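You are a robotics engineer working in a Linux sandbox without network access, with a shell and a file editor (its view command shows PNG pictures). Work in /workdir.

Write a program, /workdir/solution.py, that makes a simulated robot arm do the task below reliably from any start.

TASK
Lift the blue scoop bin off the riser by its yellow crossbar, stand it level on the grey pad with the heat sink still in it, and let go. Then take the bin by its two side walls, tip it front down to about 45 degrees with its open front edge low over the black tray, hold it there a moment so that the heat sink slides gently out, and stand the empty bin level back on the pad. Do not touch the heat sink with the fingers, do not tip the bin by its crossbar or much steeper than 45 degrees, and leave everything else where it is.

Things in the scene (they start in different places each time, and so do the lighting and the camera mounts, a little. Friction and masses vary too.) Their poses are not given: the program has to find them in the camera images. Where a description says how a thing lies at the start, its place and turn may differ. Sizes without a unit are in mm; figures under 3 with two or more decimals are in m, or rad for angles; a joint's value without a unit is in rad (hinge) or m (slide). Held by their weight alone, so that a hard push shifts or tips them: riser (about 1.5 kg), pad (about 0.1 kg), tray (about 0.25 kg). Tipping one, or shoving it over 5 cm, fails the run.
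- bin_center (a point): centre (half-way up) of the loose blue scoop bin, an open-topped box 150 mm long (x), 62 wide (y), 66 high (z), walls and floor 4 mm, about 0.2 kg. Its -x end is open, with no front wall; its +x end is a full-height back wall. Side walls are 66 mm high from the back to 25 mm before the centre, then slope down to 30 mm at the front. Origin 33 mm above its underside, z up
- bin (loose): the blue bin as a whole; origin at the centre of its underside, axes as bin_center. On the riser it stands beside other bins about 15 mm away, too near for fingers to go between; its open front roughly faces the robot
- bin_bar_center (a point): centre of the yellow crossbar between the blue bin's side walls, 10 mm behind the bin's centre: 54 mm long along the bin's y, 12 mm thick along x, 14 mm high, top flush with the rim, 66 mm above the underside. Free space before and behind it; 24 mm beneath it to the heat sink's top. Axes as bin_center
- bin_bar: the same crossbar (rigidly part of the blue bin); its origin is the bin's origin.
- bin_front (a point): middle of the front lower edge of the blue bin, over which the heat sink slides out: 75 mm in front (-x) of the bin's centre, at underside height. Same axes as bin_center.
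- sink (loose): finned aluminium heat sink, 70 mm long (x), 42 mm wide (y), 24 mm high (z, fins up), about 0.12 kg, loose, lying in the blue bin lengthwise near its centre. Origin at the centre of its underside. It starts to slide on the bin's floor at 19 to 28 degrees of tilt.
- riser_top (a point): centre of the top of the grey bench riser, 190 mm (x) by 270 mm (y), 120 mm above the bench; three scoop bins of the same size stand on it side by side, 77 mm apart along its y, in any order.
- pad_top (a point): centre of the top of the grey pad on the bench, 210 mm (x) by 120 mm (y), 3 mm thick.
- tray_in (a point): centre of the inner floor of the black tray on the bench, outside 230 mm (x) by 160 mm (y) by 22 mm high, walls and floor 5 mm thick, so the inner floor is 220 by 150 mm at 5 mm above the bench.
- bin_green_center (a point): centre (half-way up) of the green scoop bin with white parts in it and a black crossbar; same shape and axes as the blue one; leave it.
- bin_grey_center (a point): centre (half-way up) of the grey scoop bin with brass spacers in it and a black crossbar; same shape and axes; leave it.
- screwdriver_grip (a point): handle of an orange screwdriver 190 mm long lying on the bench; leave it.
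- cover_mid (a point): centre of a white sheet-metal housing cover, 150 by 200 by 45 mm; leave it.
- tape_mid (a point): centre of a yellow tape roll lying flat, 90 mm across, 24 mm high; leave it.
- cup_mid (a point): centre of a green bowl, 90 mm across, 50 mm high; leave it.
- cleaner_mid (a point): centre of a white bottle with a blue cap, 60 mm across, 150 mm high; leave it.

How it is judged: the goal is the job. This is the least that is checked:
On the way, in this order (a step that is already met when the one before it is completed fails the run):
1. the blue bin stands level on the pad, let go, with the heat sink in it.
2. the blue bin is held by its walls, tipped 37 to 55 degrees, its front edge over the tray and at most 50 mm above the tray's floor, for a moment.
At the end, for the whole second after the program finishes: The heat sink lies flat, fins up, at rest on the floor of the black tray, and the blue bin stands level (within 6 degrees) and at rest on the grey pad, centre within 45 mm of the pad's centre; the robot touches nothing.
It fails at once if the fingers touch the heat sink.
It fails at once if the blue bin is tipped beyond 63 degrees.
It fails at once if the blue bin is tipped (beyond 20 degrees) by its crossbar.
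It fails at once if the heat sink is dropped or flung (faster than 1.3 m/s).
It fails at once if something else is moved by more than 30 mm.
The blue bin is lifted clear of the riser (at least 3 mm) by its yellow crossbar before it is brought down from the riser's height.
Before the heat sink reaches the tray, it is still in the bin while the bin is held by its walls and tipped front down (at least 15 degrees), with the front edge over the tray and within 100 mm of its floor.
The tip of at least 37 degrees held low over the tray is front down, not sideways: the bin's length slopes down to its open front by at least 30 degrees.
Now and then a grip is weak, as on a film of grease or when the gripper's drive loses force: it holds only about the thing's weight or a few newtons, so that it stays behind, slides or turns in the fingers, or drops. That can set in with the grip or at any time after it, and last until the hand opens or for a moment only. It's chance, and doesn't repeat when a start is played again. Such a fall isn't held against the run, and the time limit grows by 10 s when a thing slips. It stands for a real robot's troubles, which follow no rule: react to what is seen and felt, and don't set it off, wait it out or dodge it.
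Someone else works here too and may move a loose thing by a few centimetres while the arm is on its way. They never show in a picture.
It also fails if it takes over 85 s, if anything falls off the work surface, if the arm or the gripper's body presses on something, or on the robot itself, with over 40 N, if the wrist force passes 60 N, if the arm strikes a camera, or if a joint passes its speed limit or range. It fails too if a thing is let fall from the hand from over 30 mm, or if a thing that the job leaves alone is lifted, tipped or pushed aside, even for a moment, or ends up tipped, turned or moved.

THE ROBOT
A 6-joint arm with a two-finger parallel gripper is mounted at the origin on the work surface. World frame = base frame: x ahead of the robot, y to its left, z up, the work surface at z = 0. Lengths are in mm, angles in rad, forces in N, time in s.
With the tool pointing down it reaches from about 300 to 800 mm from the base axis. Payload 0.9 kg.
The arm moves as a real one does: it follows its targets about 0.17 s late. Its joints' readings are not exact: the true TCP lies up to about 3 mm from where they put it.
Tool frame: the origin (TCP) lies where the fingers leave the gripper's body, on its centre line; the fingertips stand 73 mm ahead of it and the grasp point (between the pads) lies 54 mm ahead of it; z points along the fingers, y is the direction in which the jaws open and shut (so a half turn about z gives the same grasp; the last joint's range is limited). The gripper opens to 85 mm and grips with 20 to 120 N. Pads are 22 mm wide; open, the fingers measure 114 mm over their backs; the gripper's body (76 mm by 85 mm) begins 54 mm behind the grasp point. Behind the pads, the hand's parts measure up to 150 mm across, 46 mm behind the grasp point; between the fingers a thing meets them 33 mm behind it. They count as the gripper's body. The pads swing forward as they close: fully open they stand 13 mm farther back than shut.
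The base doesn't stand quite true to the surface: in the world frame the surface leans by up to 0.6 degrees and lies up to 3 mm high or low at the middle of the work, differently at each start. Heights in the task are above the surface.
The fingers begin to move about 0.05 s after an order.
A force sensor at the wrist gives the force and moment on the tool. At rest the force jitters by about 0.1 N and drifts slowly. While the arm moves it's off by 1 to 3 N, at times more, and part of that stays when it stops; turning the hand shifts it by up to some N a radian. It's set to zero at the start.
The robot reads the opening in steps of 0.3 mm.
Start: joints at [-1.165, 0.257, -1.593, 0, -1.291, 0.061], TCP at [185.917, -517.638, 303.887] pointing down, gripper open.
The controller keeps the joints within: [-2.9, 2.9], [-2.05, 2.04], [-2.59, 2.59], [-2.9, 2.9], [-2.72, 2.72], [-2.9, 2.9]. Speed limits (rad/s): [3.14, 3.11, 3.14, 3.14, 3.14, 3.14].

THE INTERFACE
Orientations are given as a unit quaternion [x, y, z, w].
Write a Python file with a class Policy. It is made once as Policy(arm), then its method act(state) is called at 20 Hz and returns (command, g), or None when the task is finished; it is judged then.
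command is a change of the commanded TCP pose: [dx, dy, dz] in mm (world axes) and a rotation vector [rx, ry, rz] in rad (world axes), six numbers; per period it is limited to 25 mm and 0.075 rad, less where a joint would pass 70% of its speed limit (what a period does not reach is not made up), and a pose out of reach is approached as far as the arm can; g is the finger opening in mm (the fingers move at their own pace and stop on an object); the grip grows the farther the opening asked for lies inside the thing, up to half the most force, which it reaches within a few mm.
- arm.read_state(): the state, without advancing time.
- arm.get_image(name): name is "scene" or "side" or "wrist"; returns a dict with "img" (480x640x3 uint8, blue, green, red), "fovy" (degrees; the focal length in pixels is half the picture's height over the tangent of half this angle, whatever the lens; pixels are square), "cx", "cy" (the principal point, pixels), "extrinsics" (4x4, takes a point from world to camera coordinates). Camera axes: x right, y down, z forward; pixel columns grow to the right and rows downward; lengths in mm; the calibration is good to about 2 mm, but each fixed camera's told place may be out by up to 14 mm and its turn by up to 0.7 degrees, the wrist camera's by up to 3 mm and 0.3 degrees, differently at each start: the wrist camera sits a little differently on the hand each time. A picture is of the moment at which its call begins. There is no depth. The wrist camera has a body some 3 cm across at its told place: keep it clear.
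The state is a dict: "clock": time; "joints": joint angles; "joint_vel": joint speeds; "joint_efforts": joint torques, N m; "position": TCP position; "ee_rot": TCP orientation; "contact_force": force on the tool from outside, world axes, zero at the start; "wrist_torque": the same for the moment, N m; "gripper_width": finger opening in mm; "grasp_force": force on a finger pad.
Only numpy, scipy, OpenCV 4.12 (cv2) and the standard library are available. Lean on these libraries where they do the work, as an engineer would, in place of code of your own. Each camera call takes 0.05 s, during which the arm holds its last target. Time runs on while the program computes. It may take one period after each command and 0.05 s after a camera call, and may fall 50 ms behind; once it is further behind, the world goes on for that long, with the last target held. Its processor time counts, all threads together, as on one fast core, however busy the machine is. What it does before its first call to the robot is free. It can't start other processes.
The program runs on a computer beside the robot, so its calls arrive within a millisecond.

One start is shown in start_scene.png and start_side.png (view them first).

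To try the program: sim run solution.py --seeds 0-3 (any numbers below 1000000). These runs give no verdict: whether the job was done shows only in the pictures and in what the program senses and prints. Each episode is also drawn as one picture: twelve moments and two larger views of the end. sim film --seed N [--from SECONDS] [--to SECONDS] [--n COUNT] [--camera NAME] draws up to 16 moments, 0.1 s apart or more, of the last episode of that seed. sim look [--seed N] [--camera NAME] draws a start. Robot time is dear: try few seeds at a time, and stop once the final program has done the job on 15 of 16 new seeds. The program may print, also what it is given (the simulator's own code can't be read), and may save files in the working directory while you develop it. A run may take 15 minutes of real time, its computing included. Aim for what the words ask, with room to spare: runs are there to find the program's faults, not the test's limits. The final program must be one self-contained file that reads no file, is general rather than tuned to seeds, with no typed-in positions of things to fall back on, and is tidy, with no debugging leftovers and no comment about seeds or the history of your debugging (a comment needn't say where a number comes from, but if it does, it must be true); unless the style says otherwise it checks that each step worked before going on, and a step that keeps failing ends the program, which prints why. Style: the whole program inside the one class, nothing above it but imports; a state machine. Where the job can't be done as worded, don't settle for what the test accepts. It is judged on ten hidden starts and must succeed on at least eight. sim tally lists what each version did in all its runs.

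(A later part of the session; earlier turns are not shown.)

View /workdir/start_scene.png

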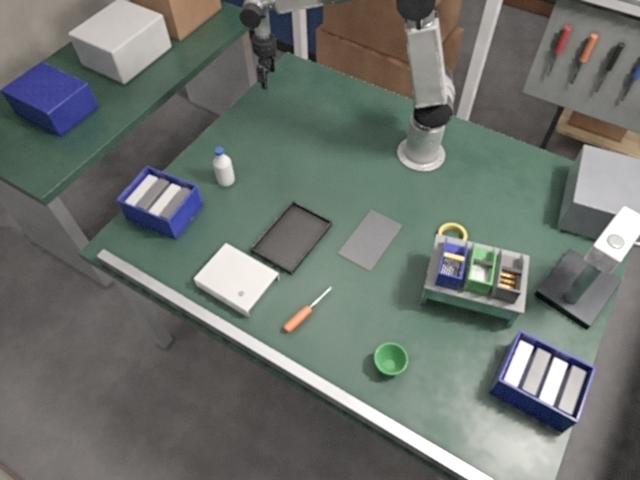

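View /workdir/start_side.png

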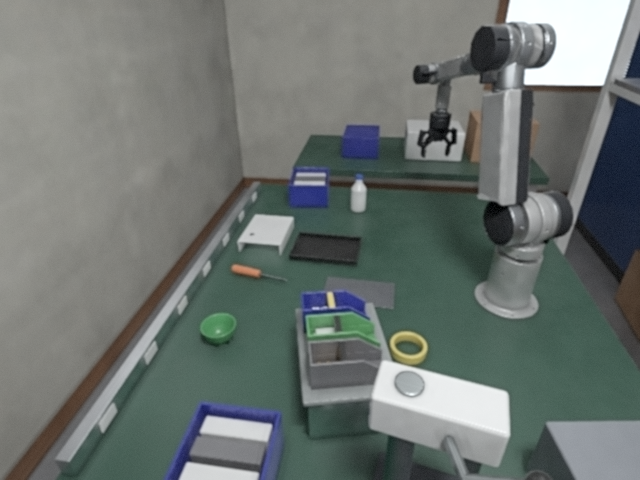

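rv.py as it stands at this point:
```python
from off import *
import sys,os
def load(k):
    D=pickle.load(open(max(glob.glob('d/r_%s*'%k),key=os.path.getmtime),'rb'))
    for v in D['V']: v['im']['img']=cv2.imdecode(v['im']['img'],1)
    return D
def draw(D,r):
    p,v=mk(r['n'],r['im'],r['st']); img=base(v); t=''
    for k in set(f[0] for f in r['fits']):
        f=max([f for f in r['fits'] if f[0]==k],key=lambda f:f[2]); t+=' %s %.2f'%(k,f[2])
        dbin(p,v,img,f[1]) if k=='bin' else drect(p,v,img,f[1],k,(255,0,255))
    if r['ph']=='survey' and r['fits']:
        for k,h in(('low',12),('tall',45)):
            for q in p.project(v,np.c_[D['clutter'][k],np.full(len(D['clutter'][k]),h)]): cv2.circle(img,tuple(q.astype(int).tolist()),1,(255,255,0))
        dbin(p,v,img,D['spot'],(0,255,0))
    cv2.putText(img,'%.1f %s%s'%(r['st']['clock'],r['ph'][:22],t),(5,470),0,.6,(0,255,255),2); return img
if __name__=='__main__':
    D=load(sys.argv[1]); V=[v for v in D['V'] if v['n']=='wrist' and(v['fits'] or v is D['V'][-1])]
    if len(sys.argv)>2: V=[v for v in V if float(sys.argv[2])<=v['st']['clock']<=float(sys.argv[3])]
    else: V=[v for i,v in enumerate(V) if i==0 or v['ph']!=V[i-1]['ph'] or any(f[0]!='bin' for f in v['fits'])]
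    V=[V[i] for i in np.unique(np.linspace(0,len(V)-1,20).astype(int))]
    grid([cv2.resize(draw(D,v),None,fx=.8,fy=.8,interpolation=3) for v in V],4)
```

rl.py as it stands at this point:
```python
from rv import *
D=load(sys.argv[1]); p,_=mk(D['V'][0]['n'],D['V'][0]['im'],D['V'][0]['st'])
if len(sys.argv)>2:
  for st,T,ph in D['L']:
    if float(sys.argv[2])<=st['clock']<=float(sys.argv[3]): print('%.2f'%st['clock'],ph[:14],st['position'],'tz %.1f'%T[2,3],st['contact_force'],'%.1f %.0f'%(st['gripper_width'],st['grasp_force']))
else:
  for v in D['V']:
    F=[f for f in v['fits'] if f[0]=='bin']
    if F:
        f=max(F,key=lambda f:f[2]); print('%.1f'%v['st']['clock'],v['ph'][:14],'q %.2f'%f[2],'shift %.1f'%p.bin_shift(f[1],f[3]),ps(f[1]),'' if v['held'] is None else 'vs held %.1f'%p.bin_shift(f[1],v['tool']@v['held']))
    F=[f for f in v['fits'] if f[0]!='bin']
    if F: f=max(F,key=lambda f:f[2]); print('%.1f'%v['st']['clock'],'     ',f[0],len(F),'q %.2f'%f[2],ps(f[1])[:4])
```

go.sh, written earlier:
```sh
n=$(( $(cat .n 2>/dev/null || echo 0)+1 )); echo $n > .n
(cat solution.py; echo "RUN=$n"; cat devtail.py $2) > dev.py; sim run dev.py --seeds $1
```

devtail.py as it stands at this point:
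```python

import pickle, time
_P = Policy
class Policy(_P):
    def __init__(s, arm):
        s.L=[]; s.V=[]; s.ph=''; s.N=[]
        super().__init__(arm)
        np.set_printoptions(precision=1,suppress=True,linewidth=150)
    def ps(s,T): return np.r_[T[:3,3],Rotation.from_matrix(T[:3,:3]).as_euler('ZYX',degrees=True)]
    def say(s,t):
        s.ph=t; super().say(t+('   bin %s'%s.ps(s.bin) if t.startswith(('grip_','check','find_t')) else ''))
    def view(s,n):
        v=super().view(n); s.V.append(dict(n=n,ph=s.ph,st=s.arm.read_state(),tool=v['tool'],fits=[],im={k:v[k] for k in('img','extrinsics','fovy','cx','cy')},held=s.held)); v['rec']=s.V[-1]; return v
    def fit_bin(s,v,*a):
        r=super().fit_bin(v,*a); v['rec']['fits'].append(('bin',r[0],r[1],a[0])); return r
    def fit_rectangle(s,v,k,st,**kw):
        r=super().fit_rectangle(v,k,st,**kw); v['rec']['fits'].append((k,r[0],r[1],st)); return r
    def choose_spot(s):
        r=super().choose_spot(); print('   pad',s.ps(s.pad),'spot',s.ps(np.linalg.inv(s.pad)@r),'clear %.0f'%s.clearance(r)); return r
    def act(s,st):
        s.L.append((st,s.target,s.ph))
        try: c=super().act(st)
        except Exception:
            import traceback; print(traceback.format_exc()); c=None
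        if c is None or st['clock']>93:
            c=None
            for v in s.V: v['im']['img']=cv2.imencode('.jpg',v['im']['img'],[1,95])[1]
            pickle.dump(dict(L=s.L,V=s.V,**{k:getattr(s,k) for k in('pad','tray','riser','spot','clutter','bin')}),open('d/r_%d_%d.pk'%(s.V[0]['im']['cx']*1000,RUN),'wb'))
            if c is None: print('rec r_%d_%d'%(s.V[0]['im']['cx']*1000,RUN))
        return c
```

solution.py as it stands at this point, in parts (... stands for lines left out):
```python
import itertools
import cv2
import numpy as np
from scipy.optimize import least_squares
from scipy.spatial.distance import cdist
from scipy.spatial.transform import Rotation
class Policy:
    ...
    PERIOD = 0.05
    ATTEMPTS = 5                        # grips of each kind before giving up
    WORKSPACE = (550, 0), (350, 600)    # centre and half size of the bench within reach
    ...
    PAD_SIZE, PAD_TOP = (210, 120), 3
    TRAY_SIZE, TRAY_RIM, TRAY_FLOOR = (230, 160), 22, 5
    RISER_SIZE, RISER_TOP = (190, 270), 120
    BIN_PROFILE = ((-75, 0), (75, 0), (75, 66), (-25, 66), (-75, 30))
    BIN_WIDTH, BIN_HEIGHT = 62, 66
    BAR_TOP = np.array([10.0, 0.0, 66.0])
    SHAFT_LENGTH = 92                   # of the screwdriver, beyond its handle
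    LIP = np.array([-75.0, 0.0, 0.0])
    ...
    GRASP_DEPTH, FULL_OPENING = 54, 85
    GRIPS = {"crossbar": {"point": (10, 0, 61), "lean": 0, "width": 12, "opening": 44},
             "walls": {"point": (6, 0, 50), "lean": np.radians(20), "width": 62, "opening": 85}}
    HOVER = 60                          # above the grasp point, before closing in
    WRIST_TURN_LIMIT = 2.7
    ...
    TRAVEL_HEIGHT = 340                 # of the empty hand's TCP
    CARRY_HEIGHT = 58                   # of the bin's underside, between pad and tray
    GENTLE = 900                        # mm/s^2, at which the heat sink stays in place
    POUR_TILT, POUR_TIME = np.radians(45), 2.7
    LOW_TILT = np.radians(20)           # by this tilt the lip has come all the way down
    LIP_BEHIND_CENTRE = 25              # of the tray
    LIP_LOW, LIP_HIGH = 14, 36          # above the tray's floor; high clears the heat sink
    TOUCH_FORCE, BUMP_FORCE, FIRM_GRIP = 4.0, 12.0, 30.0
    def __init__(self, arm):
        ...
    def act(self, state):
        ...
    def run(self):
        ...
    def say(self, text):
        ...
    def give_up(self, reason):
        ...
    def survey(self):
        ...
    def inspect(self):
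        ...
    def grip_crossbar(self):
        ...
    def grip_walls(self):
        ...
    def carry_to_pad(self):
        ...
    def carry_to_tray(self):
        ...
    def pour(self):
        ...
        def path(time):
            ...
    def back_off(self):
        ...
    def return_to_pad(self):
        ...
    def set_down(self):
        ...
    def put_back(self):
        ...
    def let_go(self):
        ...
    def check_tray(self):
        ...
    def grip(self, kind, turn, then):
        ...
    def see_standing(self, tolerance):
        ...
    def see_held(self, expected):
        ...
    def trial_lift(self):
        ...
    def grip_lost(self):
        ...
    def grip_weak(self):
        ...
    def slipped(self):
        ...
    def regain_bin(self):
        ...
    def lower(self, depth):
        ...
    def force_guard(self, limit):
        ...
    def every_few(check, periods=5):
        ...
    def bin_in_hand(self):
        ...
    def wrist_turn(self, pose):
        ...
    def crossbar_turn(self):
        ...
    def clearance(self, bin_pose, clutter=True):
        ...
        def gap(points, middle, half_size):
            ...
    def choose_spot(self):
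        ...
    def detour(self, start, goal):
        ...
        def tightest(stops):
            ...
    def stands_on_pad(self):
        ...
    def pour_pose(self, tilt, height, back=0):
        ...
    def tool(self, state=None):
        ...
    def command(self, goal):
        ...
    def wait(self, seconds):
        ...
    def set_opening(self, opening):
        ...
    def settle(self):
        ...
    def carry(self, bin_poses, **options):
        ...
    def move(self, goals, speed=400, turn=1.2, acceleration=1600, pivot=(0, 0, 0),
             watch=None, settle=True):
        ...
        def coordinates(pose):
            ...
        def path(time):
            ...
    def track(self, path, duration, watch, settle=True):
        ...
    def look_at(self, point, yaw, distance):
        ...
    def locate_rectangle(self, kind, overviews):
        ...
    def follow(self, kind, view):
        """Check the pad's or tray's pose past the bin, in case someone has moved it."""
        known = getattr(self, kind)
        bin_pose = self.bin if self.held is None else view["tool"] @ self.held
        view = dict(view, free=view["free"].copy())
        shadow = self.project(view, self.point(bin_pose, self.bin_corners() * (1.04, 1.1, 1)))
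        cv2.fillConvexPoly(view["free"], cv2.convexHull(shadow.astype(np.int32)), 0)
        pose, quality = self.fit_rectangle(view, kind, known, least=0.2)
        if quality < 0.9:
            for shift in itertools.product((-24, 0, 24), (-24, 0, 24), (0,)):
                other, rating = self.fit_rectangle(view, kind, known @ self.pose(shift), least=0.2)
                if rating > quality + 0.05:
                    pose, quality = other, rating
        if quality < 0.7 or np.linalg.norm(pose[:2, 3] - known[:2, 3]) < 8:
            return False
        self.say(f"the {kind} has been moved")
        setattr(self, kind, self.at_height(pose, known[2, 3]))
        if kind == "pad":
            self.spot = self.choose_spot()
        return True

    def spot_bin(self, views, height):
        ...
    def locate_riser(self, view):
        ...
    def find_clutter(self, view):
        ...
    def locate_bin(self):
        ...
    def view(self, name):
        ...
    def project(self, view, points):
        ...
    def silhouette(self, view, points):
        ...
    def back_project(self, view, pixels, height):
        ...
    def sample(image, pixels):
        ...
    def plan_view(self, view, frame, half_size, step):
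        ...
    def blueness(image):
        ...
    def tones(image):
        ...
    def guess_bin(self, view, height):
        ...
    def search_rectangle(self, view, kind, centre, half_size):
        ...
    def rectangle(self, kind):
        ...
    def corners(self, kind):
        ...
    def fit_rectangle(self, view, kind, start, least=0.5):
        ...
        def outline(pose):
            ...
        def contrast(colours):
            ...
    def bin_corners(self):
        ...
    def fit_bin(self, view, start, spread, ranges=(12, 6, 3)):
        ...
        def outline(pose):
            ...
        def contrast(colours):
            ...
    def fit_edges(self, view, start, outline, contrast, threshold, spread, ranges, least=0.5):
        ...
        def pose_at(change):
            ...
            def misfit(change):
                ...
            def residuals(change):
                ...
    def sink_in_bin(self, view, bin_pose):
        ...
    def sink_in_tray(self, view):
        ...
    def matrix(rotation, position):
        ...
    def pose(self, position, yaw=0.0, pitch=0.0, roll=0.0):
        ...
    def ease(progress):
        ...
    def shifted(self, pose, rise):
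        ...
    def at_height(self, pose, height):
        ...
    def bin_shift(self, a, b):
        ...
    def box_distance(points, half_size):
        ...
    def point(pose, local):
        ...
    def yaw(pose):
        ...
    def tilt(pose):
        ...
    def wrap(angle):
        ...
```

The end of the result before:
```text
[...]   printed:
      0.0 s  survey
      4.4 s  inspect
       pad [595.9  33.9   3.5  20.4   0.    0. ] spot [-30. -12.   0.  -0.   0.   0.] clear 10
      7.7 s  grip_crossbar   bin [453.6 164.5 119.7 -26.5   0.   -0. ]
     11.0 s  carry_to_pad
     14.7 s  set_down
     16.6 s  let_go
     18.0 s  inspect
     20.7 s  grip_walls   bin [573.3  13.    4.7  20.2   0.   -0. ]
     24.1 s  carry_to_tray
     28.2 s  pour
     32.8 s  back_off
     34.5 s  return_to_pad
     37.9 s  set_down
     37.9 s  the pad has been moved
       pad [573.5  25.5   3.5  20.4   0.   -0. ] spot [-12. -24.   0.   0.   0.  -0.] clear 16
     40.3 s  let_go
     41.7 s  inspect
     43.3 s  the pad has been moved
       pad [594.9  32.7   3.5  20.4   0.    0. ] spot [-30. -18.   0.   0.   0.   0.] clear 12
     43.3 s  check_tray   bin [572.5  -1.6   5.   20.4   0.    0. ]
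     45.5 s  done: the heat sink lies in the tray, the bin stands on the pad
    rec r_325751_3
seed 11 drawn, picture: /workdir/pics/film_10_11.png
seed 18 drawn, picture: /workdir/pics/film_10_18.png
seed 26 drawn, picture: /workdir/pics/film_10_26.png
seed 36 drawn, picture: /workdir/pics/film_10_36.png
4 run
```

```bash
cd /workdir; sed -i "s/s.V\[0\]\['im'\]\['cx'\]\*1000/abs(s.V[0]['im']['extrinsics'][2,3])*1000%99991/g" devtail.py; python3 rv.py ''; python3 - <<'E'
from rv import *
D=load('')
last=0
for st,T,ph in D['L']:
    if np.abs(st['joint_vel']).max()>1.8 or np.linalg.norm(st['contact_force'])>11: print('%.2f'%st['clock'],ph[:12],st['joints'],st['joint_vel'],st['contact_force'])
Q=np.array([s[0]['joints'] for s in D['L']]); print(Q.min(0),Q.max(0))
for v in D['V']:
    if 37.5<v['st']['clock']<38.3:
        for f in v['fits']: print(f[0],round(f[2],2),ps(f[1]))
E
sim film --seed 26 --camera wrist --from 28.7 --to 33.2 --n 16
```

View /workdir/m.png

```text
15.64 set_down [-0.11  0.37 -1.91  0.   -0.86  1.85] [-0.  0.  0. -0. -0. -0.] [-3.07  1.67 12.79]
15.69 set_down [-0.11  0.37 -1.91  0.   -0.86  1.85] [ 0.  0.  0.  0.  0. -0.] [-3.84  2.08 15.38]
15.74 set_down [-0.11  0.37 -1.91  0.   -0.86  1.85] [-0.  0. -0.  0.  0. -0.] [-4.49  2.18 16.01]
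15.79 set_down [-0.11  0.37 -1.91  0.   -0.86  1.85] [-0. -0. -0. -0.  0. -0.] [-4.48  2.18 16.09]
15.84 set_down [-0.11  0.37 -1.91  0.   -0.86  1.85] [ 0. -0.  0.  0.  0. -0.] [-4.45  2.27 16.08]
15.89 let_go [-0.11  0.37 -1.91  0.   -0.86  1.85] [-0.  0. -0. -0. -0. -0.] [-4.45  2.17 16.09]
23.15 grip_walls [-0.15  0.59 -1.65  0.08 -1.24  0.19] [ 0.    0.01  0.02  0.   -0.02  0.01] [ 4.98 -1.1  29.73]
23.20 grip_walls [-0.15  0.59 -1.65  0.08 -1.24  0.19] [-0. -0. -0.  0.  0. -0.] [ 3.4  -0.84 22.51]
23.25 grip_walls [-0.15  0.59 -1.65  0.08 -1.24  0.19] [-0. -0. -0. -0.  0.  0.] [ 3.52 -0.71 22.41]
23.30 grip_walls [-0.15  0.59 -1.65  0.08 -1.24  0.19] [-0.  0. -0.  0.  0. -0.] [ 3.48 -0.71 22.29]
39.00 set_down [-0.15  0.6  -1.63  0.08 -1.25  0.19] [-0.  0. -0.  0.  0. -0.] [-0.23  1.96 13.12]
39.05 set_down [-0.15  0.6  -1.63  0.08 -1.25  0.19] [-0.  0.  0. -0. -0. -0.] [-0.21  2.04 13.31]
39.10 set_down [-0.15  0.6  -1.63  0.08 -1.25  0.19] [ 0. -0. -0. -0.  0.  0.] [-0.21  2.03 13.31]
39.15 set_down [-0.15  0.6  -1.63  0.08 -1.25  0.19] [-0.  0.  0.  0.  0.  0.] [-0.11  2.05 13.29]
39.20 set_down [-0.15  0.6  -1.63  0.08 -1.25  0.19] [ 0.  0. -0.  0.  0.  0.] [-0.14  2.05 13.3 ]
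39.25 let_go [-0.15  0.6  -1.63  0.08 -1.25  0.19] [-0. -0.  0.  0.  0.  0.] [-0.08  2.02 13.36]
[-1.17 -0.24 -2.16 -0.31 -1.59 -0.88] [ 0.86  0.88 -1.03  0.42 -0.59  2.28]
picture: /workdir/pics/part_2_26.png
```

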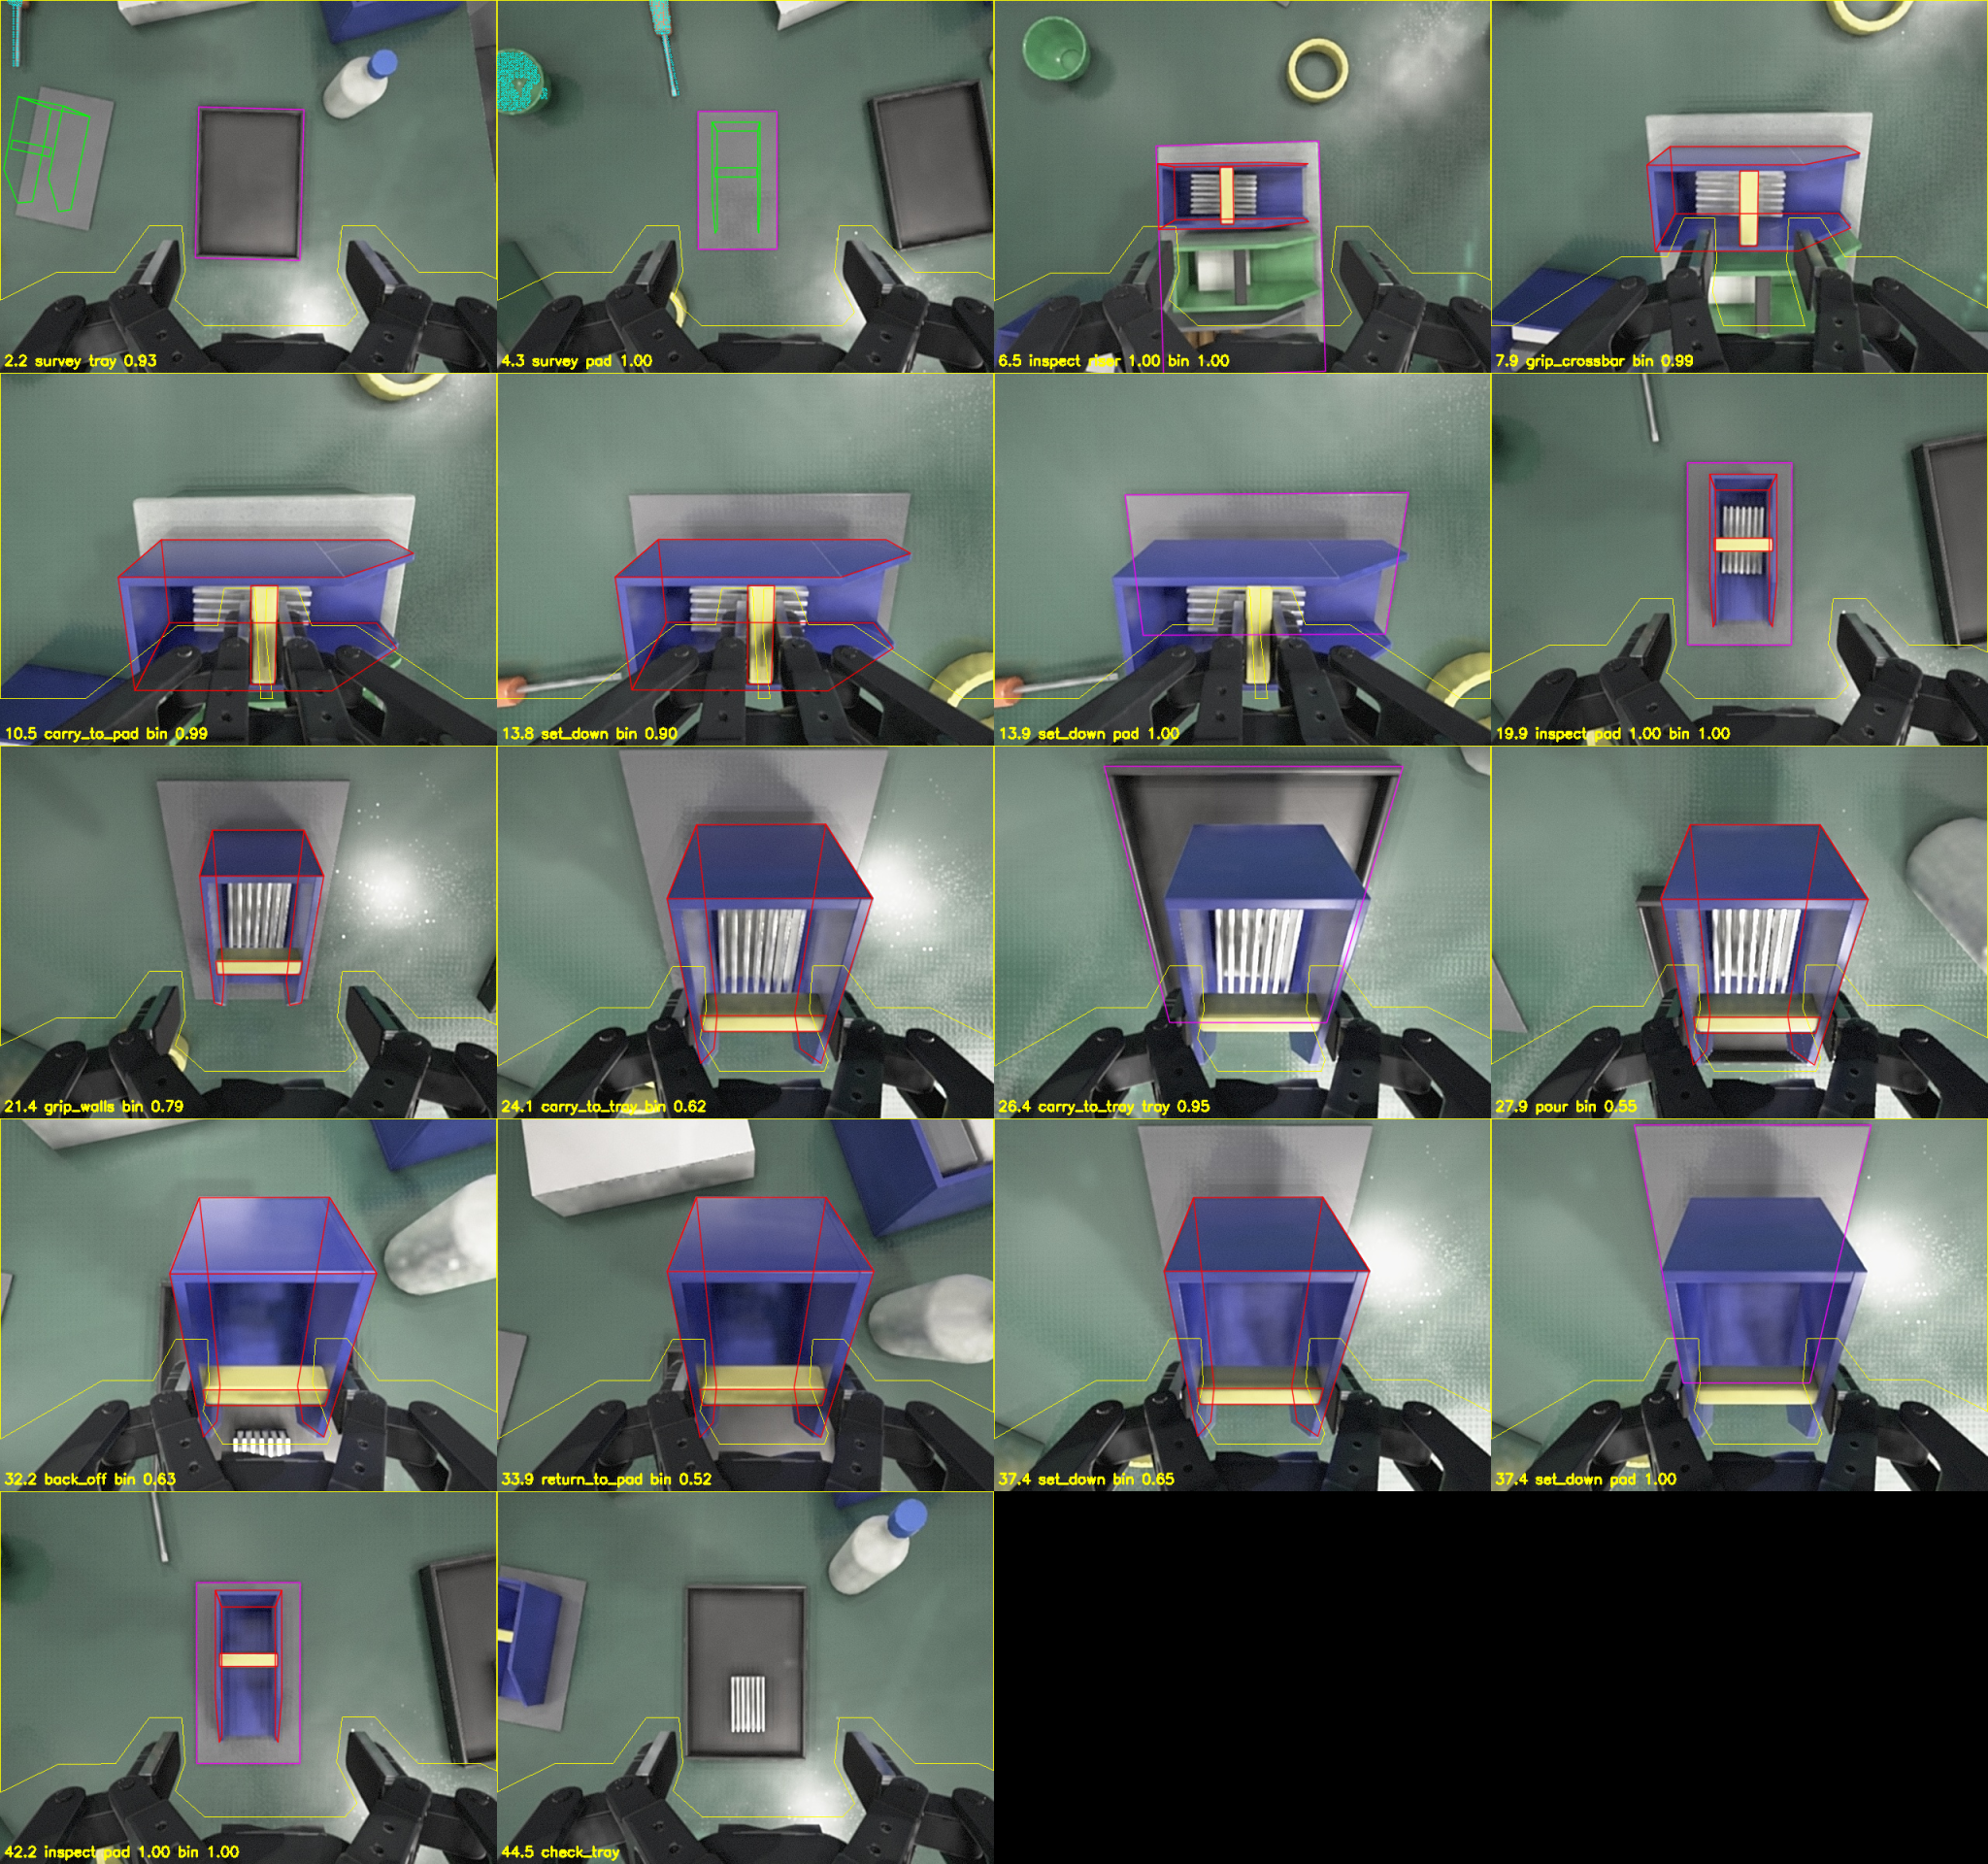

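View /workdir/pics/part_2_26.png

```bash
cd /workdir; python3 rl.py '' 15.1 15.9; python3 rl.py '' 22.8 23.9; python3 rl.py '' 28 31.5 | awk 'NR%3==0'; sim film --seed 36 --camera wrist --from 37.6 --to 38.5 --n 4
```

View /workdir/pics/part_3_36.png

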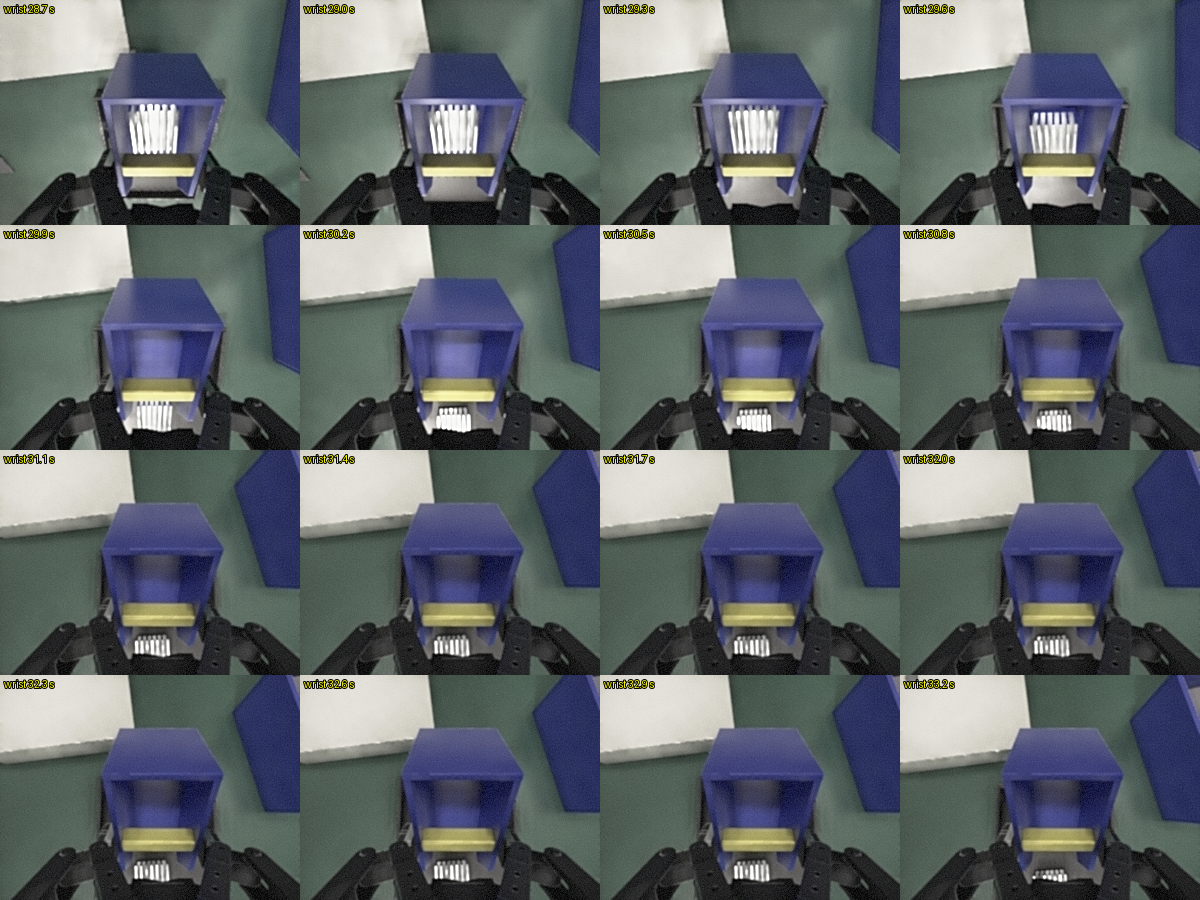

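```text
15.14 set_down [493.43 -86.57 119.89] tz 118.1 [-0.33  0.03 -2.41] 10.8 60
15.19 set_down [493.44 -86.57 119.29] tz 117.5 [-0.54  0.29 -2.68] 10.8 60
15.24 set_down [493.44 -86.57 118.68] tz 116.9 [-0.43  0.26 -2.71] 10.8 60
15.29 set_down [493.45 -86.57 118.09] tz 116.3 [-0.31  0.09 -2.58] 10.8 60
15.34 set_down [493.45 -86.57 117.49] tz 115.7 [-0.22  0.32 -2.64] 10.8 60
15.39 set_down [493.45 -86.57 116.89] tz 115.1 [-0.47  0.32 -2.73] 10.8 60
15.44 set_down [493.45 -86.58 116.29] tz 114.5 [-0.33 -0.06 -2.66] 10.8 60
15.49 set_down [493.45 -86.57 115.69] tz 113.9 [-0.38  0.15 -2.63] 10.8 60
15.54 set_down [493.45 -86.57 115.09] tz 113.3 [-0.29  0.2  -2.7 ] 10.8 60
15.59 set_down [493.5  -86.58 114.59] tz 112.7 [-1.15  0.25  0.66] 10.8 60
15.64 set_down [493.62 -86.68 114.39] tz 112.1 [-3.07  1.67 12.79] 10.8 62
15.69 set_down [493.62 -86.68 114.38] tz 113.7 [-3.84  2.08 15.38] 10.8 62
15.74 set_down [493.62 -86.68 114.38] tz 113.7 [-4.49  2.18 16.01] 10.8 63
15.79 set_down [493.63 -86.68 114.38] tz 113.7 [-4.48  2.18 16.09] 10.8 63
15.84 set_down [493.63 -86.68 114.38] tz 113.7 [-4.45  2.27 16.08] 10.8 63
15.89 let_go [493.63 -86.68 114.38] tz 113.7 [-4.45  2.17 16.09] 10.8 63
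22.80 grip_walls [504.44 -93.07  99.98] tz 100.1 [ 0.67 -0.05 -0.03] 84.9 0
22.85 grip_walls [504.39 -93.05  99.75] tz 100.1 [ 0.86 -0.08  0.01] 84.9 0
22.90 grip_walls [504.39 -93.03  99.64] tz 100.1 [ 0.63 -0.14 -0.14] 84.9 0
22.95 grip_walls [504.38 -93.03  99.59] tz 99.6 [ 0.73 -0.01  0.04] 84.9 0
23.00 grip_walls [504.38 -93.03  99.56] tz 99.6 [ 0.58 -0.11 -0.02] 79.5 0
23.05 grip_walls [504.37 -93.03  99.54] tz 99.6 [ 0.57 -0.12 -0.01] 72.7 0
23.10 grip_walls [504.34 -93.03  99.52] tz 99.6 [ 0.67 -0.19 -0.06] 65.9 0
23.15 grip_walls [504.56 -93.02  99.75] tz 99.6 [ 4.98 -1.1  29.73] 61.3 68
23.20 grip_walls [504.57 -93.02  99.77] tz 99.6 [ 3.4  -0.84 22.51] 61.3 67
23.25 grip_walls [504.56 -93.02  99.77] tz 99.6 [ 3.52 -0.71 22.41] 61.3 67
23.30 grip_walls [504.56 -93.02  99.77] tz 99.6 [ 3.48 -0.71 22.29] 61.3 67
23.40 carry_to_tray [504.37 -92.98  99.42] tz 100.5 [ 1.58  0.11 -2.52] 61.3 49
23.45 carry_to_tray [504.29 -92.97  99.34] tz 102.6 [ 0.74 -0.31 -0.8 ] 61.9 10
23.50 carry_to_tray [504.29 -92.98  99.35] tz 105.4 [ 0.33 -0.31 -0.66] 61.9 7
23.55 carry_to_tray [504.28 -92.97  99.36] tz 108.2 [ 1.07 -0.34 -0.64] 61.9 6
23.60 carry_to_tray [503.74 -92.86  99.88] tz 110.5 [ 1.06  0.38 -1.05] 61.9 6
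23.65 carry_to_tray [503.13 -92.75 101.58] tz 111.6 [-0.24 -0.14 -1.87] 61.1 70
23.70 carry_to_tray [502.79 -92.67 103.82] tz 111.6 [ 0.87  0.08 -2.25] 61.1 69
23.75 carry_to_tray [502.65 -92.62 105.99] tz 111.6 [ 1.    0.29 -2.34] 61.1 69
23.80 carry_to_tray [502.63 -92.6  107.66] tz 111.6 [ 0.43  0.16 -2.45] 61.1 69
23.85 carry_to_tray [502.62 -92.59 108.7 ] tz 111.6 [ 0.48  0.11 -2.69] 61.1 69
23.90 carry_to_tray [502.69 -92.6  109.33] tz 111.6 [ 0.45 -0.05 -2.69] 61.1 69
28.10 pour [ 515.68 -390.06  154.93] tz 156.5 [ 0.69  0.15 -2.55] 61.1 69
28.30 pour [ 511.04 -390.39  156.31] tz 154.7 [ 0.66  0.12 -2.37] 61.1 69
28.50 pour [ 504.69 -389.47  153.5 ] tz 150.9 [ 0.47  0.44 -2.84] 61.1 69
28.65 pour [ 500.6  -388.69  150.48] tz 146.0 [ 0.56  0.11 -2.93] 61.1 69
28.85 pour [ 492.54 -387.05  145.58] tz 142.3 [ 0.33 -0.32 -2.47] 61.1 69
29.00 pour [ 486.71 -385.68  142.26] tz 142.9 [ 0.74  0.24 -2.69] 61.1 69
29.20 pour [ 478.02 -384.08  143.51] tz 146.6 [ 0.93  0.04 -2.54] 61.1 69
29.40 pour [ 467.96 -381.88  147.28] tz 149.6 [ 0.21  0.11 -2.76] 61.1 69
29.55 pour [ 461.89 -380.72  149.64] tz 152.0 [ 0.32  0.04 -1.48] 61.1 69
29.75 pour [ 451.98 -378.8   152.76] tz 153.7 [ 0.07  0.23 -1.42] 61.1 69
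29.90 pour [ 445.74 -377.28  153.69] tz 154.9 [ 0.57  0.29 -1.56] 61.1 69
30.10 pour [ 437.71 -375.91  155.35] tz 155.6 [ 0.1   0.06 -1.52] 61.1 69
30.30 pour [ 430.13 -374.26  155.85] tz 155.9 [-0.43  0.35 -1.52] 61.1 69
30.45 pour [ 426.46 -373.66  156.07] tz 156.1 [-0.13  0.09 -1.45] 61.1 69
30.65 pour [ 421.98 -372.93  156.15] tz 156.1 [-0.19  0.2  -1.4 ] 61.1 69
30.80 pour [ 420.36 -372.64  155.94] tz 156.1 [-0.33  0.1  -1.77] 61.1 69
30.95 pour [ 419.74 -372.58  155.87] tz 156.1 [-0.2   0.04 -1.54] 61.1 69
31.10 pour [ 419.72 -372.51  155.79] tz 155.8 [-0.08  0.18 -1.6 ] 61.1 69
31.25 pour [ 419.69 -372.5   155.79] tz 155.8 [-0.06 -0.   -1.55] 61.1 69
31.40 pour [ 419.66 -372.52  155.82] tz 155.8 [-0.13  0.16 -1.52] 61.1 69
picture: /workdir/pics/part_3_36.png
```

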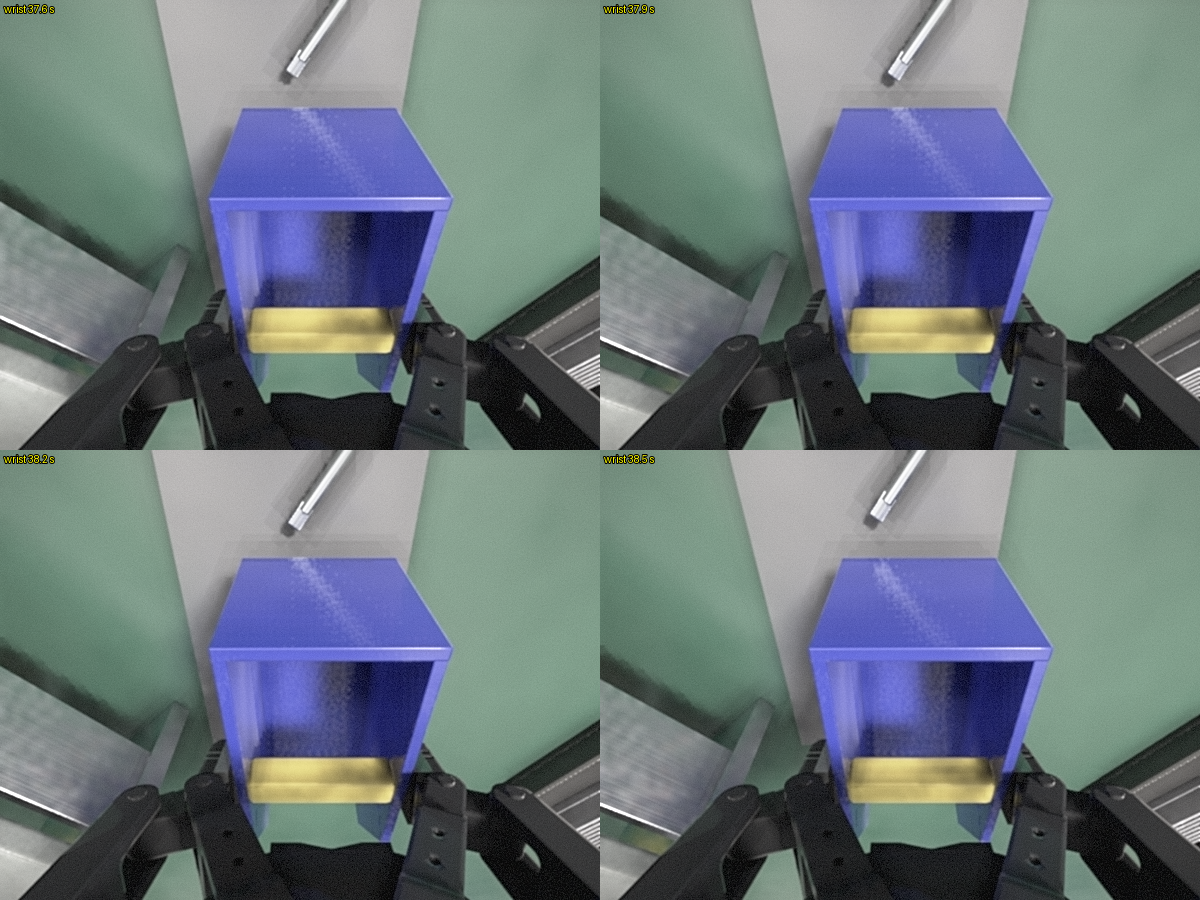

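```bash
cd /workdir; cat > e.py <<'E'
exec(open('ed1.py').read())
between('        pose, quality = self.fit_rectangle(view, kind, known, least','        if quality < 0.7 or','''        pose, quality = known, 0.0
        shifts = sorted(itertools.product((0, -24, 24), (0, -24, 24), (0,)), key=np.linalg.norm)
        for shift in shifts:            # nearest first: an edge out of view proves no shift
            other, rating = self.fit_rectangle(view, kind, known @ self.pose(shift), least=0.1)
            if rating > quality + 0.1:
                pose, quality = other, rating
            if quality > 0.85:
                break
''')
open('solution.py','w').write(s)
E
python3 e.py; rm d/r_*
cat > st.py <<'E'
from rv import *
for f in sorted(glob.glob('d/r_*_%s.pk'%sys.argv[1])):
    D=load(f[4:]); L=D['L']; print('==',f)
    i=max(range(len(L)),key=lambda i:np.abs(L[i][0]['joint_vel']).max()); print(' vmax %.1f'%L[i][0]['clock'],L[i][2][:14],L[i][0]['joints'],L[i][0]['joint_vel'])
    Q=np.array([s[0]['joints'] for s in L]); print(' q',Q.min(0),Q.max(0))
    print(' weak at',[round(s['clock'],1) for s,_,ph in L if 0<s['grasp_force']<35 and not ph.startswith(('let_go','grip_'))][::4])
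    P=[s for s,_,ph in L if ph=='pour']
    if P:
        fz=np.array([s['contact_force'][2] for s in P]); t=np.array([20-R.from_quat(s['ee_rot']).as_euler('ZYX',degrees=True)[1] for s in P])
        k=max(range(8,len(fz)-8),key=lambda k:fz[k:k+8].mean()-fz[k-8:k].mean()); print(' sink leaves at %.0f, max tilt %.1f, max|F| %.1f'%(t[k],t.max(),np.abs(fz).max()))
    o=[];qq={}
    for r in D['V']:
        F=[x for x in r['fits'] if x[0]=='bin']
        if not F: continue
        b=max(F,key=lambda x:x[2]); p,v=mk(r['n'],r['im'],r['st'])
        k=r['ph'][:10]; a=qq.setdefault(k,[1,0]); a[0]=min(a[0],round(float(b[2]),2)); a[1]=max(a[1],round(float(p.bin_shift(b[1],b[3])),1))
        if r['ph'] in('inspect','back_off'):
            image,valid=p.plan_view(v,b[1]@p.pose((0,0,26)),(70,14),1.0); light=np.log(image[...,1]+20)
            rp=np.sort(np.abs(light-cv2.blur(light,(7,1)))[:,3:-3].mean(1)*valid.all(1))[::-1]; o.append('%s %.3f'%(r['ph'][:4],rp[25]))
    print(' ripple',o); print(' q/shift',qq)
E
bash go.sh 100-103; python3 st.py $(cat .n)
```

```text
seed 100: ran (51.26 s, 1.36 s of it while the program computed)
  peaks (forces smoothed over 0.04 s; joint_speed as a share of its limit): {'wrist_N': 19.42, 'joint_speed': 0.56}
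  printed:
      0.0 s  survey
      4.4 s  inspect
       pad [ 570.4 -146.3    3.    -2.8   -0.     0. ] spot [ 0. -0.  0.  0.  0. -0.] clear 119
      7.4 s  grip_crossbar   bin [660.9 275.  118.9 -22.7   0.    0. ]
     10.8 s  carry_to_pad
     11.5 s  the bin has slipped in the fingers
     11.5 s  put_back
     11.5 s  the bin has slipped in the fingers
     13.2 s  grip_crossbar   bin [659.7 273.6 120.1 -22.7   0.3  -0.6]
     16.0 s  carry_to_pad
     20.2 s  set_down
     22.0 s  let_go
     23.4 s  inspect
     26.0 s  grip_walls   bin [ 568.8 -146.5    4.4   -2.9    0.    -0. ]
     29.4 s  carry_to_tray
     33.3 s  pour
     38.0 s  back_off
     39.6 s  return_to_pad
     42.8 s  set_down
     44.8 s  let_go
     46.2 s  inspect
     47.8 s  check_tray   bin [ 570.6 -145.4    4.    -2.8    0.    -0. ]
     49.8 s  done: the heat sink lies in the tray, the bin stands on the pad
    rec r_39627_4
seed 101: stopped at 16.27 s: the force at the wrist passed 60 N (16.27 s, 0.87 s of it while the program computed)
  peaks (forces smoothed over 0.04 s; joint_speed as a share of its limit): {'wrist_N': 62.08, 'joint_speed': 0.69}
  printed:
      0.0 s  survey
      5.0 s  inspect
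       pad [ 684.  -632.9    0.9    5.7   -0.     0. ] spot [-0.  0.  0. -0.  0. -0.] clear 594
      8.3 s  grip_crossbar   bin [640.5 107.  119.8  -3.7  -0.   -0. ]
     11.6 s  carry_to_pad
seed 102: ran (46.83 s, 1.23 s of it while the program computed)
  peaks (forces smoothed over 0.04 s; joint_speed as a share of its limit): {'wrist_N': 20.0, 'joint_speed': 0.53}; upsets: ['pad was moved 26 mm at 13.5 s']
  printed:
      0.0 s  survey
      4.3 s  inspect
       pad [ 584.1 -117.2    0.3  -10.7    0.     0. ] spot [ 0.  0.  0. -0.  0. -0.] clear 85
      7.0 s  grip_crossbar   bin [641.5 266.9 119.3 -27.1   0.    0. ]
     10.5 s  carry_to_pad
     14.6 s  set_down
     14.6 s  the pad has been moved
       pad [ 556.8 -110.3    0.3  -10.6   -0.     0. ] spot [ 0. -0.  0. -0.  0. -0.] clear 83
     16.9 s  let_go
     18.3 s  inspect
     20.9 s  grip_walls   bin [ 559.4 -108.6    0.6  -10.6    0.     0. ]
     24.4 s  carry_to_tray
     28.5 s  pour
     33.1 s  back_off
     34.8 s  return_to_pad
     38.0 s  set_down
     40.2 s  let_go
     41.6 s  inspect
     43.2 s  check_tray   bin [ 558.7 -109.7    0.5  -10.6    0.     0. ]
     45.4 s  done: the heat sink lies in the tray, the bin stands on the pad
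    rec r_23635_4
seed 103: ran (47.03 s, 1.23 s of it while the program computed)
  peaks (forces smoothed over 0.04 s; joint_speed as a share of its limit): {'wrist_N': 18.07, 'joint_speed': 0.57}; upsets: ['pad was moved 18 mm at 12.8 s']
  printed:
      0.0 s  survey
      4.5 s  inspect
       pad [618.   52.6   2.  -12.8  -0.   -0. ] spot [-0.  0.  0. -0.  0. -0.] clear 33
      6.6 s  grip_crossbar   bin [429.2 373.3 117.2   2.1  -0.    0. ]
     10.0 s  carry_to_pad
     14.0 s  set_down
     14.0 s  the pad has been moved
       pad [618.3  36.    2.  -13.   -0.    0. ] spot [-0.  0.  0.  0.  0. -0.] clear 18
     16.2 s  let_go
     17.6 s  inspect
     20.2 s  grip_walls   bin [616.8  34.6   2.4 -13.2  -0.    0. ]
     23.7 s  carry_to_tray
     28.1 s  pour
     32.8 s  back_off
     34.4 s  return_to_pad
     38.1 s  set_down
     40.1 s  let_go
     41.5 s  inspect
     43.1 s  check_tray   bin [618.   36.    2.1 -12.9  -0.    0. ]
     45.6 s  done: the heat sink lies in the tray, the bin stands on the pad
    rec r_98681_4
seed 100 drawn, picture: /workdir/pics/film_14_100.png
seed 101 drawn, picture: /workdir/pics/film_14_101.png
seed 102 drawn, picture: /workdir/pics/film_14_102.png
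seed 103 drawn, picture: /workdir/pics/film_14_103.png
4 run
== d/r_23635_4.pk
 vmax 5.3 inspect [ 0.2   0.14 -1.67 -0.25 -1.16  0.97] [ 0.58  0.41  0.45 -0.29 -0.45  1.65]
 q [-1.17  0.02 -1.97 -0.3  -1.9  -0.88] [ 0.57  1.14 -0.56  0.4  -0.66  2.48]
 weak at []
 sink leaves at 25, max tilt 45.0, max|F| 4.5
 ripple ['insp 0.142', 'insp 0.229', 'back 0.023', 'insp 0.012']
 q/shift {'inspect': [1, 120.8], 'grip_cross': [0.38, 3.6], 'carry_to_p': [0.41, 1.1], 'set_down': [0.66, 1.3], 'grip_walls': [0.65, 4.2], 'carry_to_t': [0.75, 1.1], 'pour': [0.62, 1.2], 'back_off': [0.65, 1.0], 'return_to_': [0.65, 1.2]}
== d/r_39627_4.pk
 vmax 5.5 inspect [ 0.12  0.11 -1.69 -0.21 -1.12  0.77] [ 0.64  0.36  0.38 -0.4  -0.37  1.76]
 q [-1.17  0.02 -1.89 -0.3  -1.99 -0.87] [ 0.56  1.03 -0.37  0.4  -0.64  2.42]
 weak at []
 sink leaves at 25, max tilt 44.9, max|F| 3.8
 ripple ['insp 0.061', 'insp 0.182', 'back 0.026', 'insp 0.014']
 q/shift {'inspect': [1, 119.1], 'grip_cross': [0.79, 8.9], 'carry_to_p': [0.82, 6.1], 'put_back': [0.89, 6.4], 'the bin ha': [0.9, 6.1], 'set_down': [0.76, 3.4], 'grip_walls': [0.75, 2.7], 'carry_to_t': [0.72, 0.5], 'pour': [0.65, 0.7], 'back_off': [0.64, 0.6], 'return_to_': [0.7, 0.3]}
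== d/r_98681_4.pk
 vmax 5.3 inspect [ 0.51  0.14 -1.67 -0.29 -1.24  1.28] [ 0.77  0.22  0.27 -0.15 -0.57  1.78]
 q [-1.17 -0.05 -1.92 -0.3  -1.74 -0.53] [ 0.94  0.97 -0.86  0.27 -0.52  2.45]
 weak at []
 sink leaves at 25, max tilt 44.9, max|F| 4.2
 ripple ['insp 0.071', 'insp 0.086', 'back 0.007', 'insp 0.006']
 q/shift {'inspect': [1, 118.2], 'grip_cross': [0.71, 2.0], 'carry_to_p': [0.71, 3.1], 'set_down': [0.6, 2.7], 'grip_walls': [0.66, 2.2], 'carry_to_t': [0.63, 0.3], 'pour': [0.63, 0.8], 'back_off': [0.65, 0.3], 'return_to_': [0.65, 0.3]}
```

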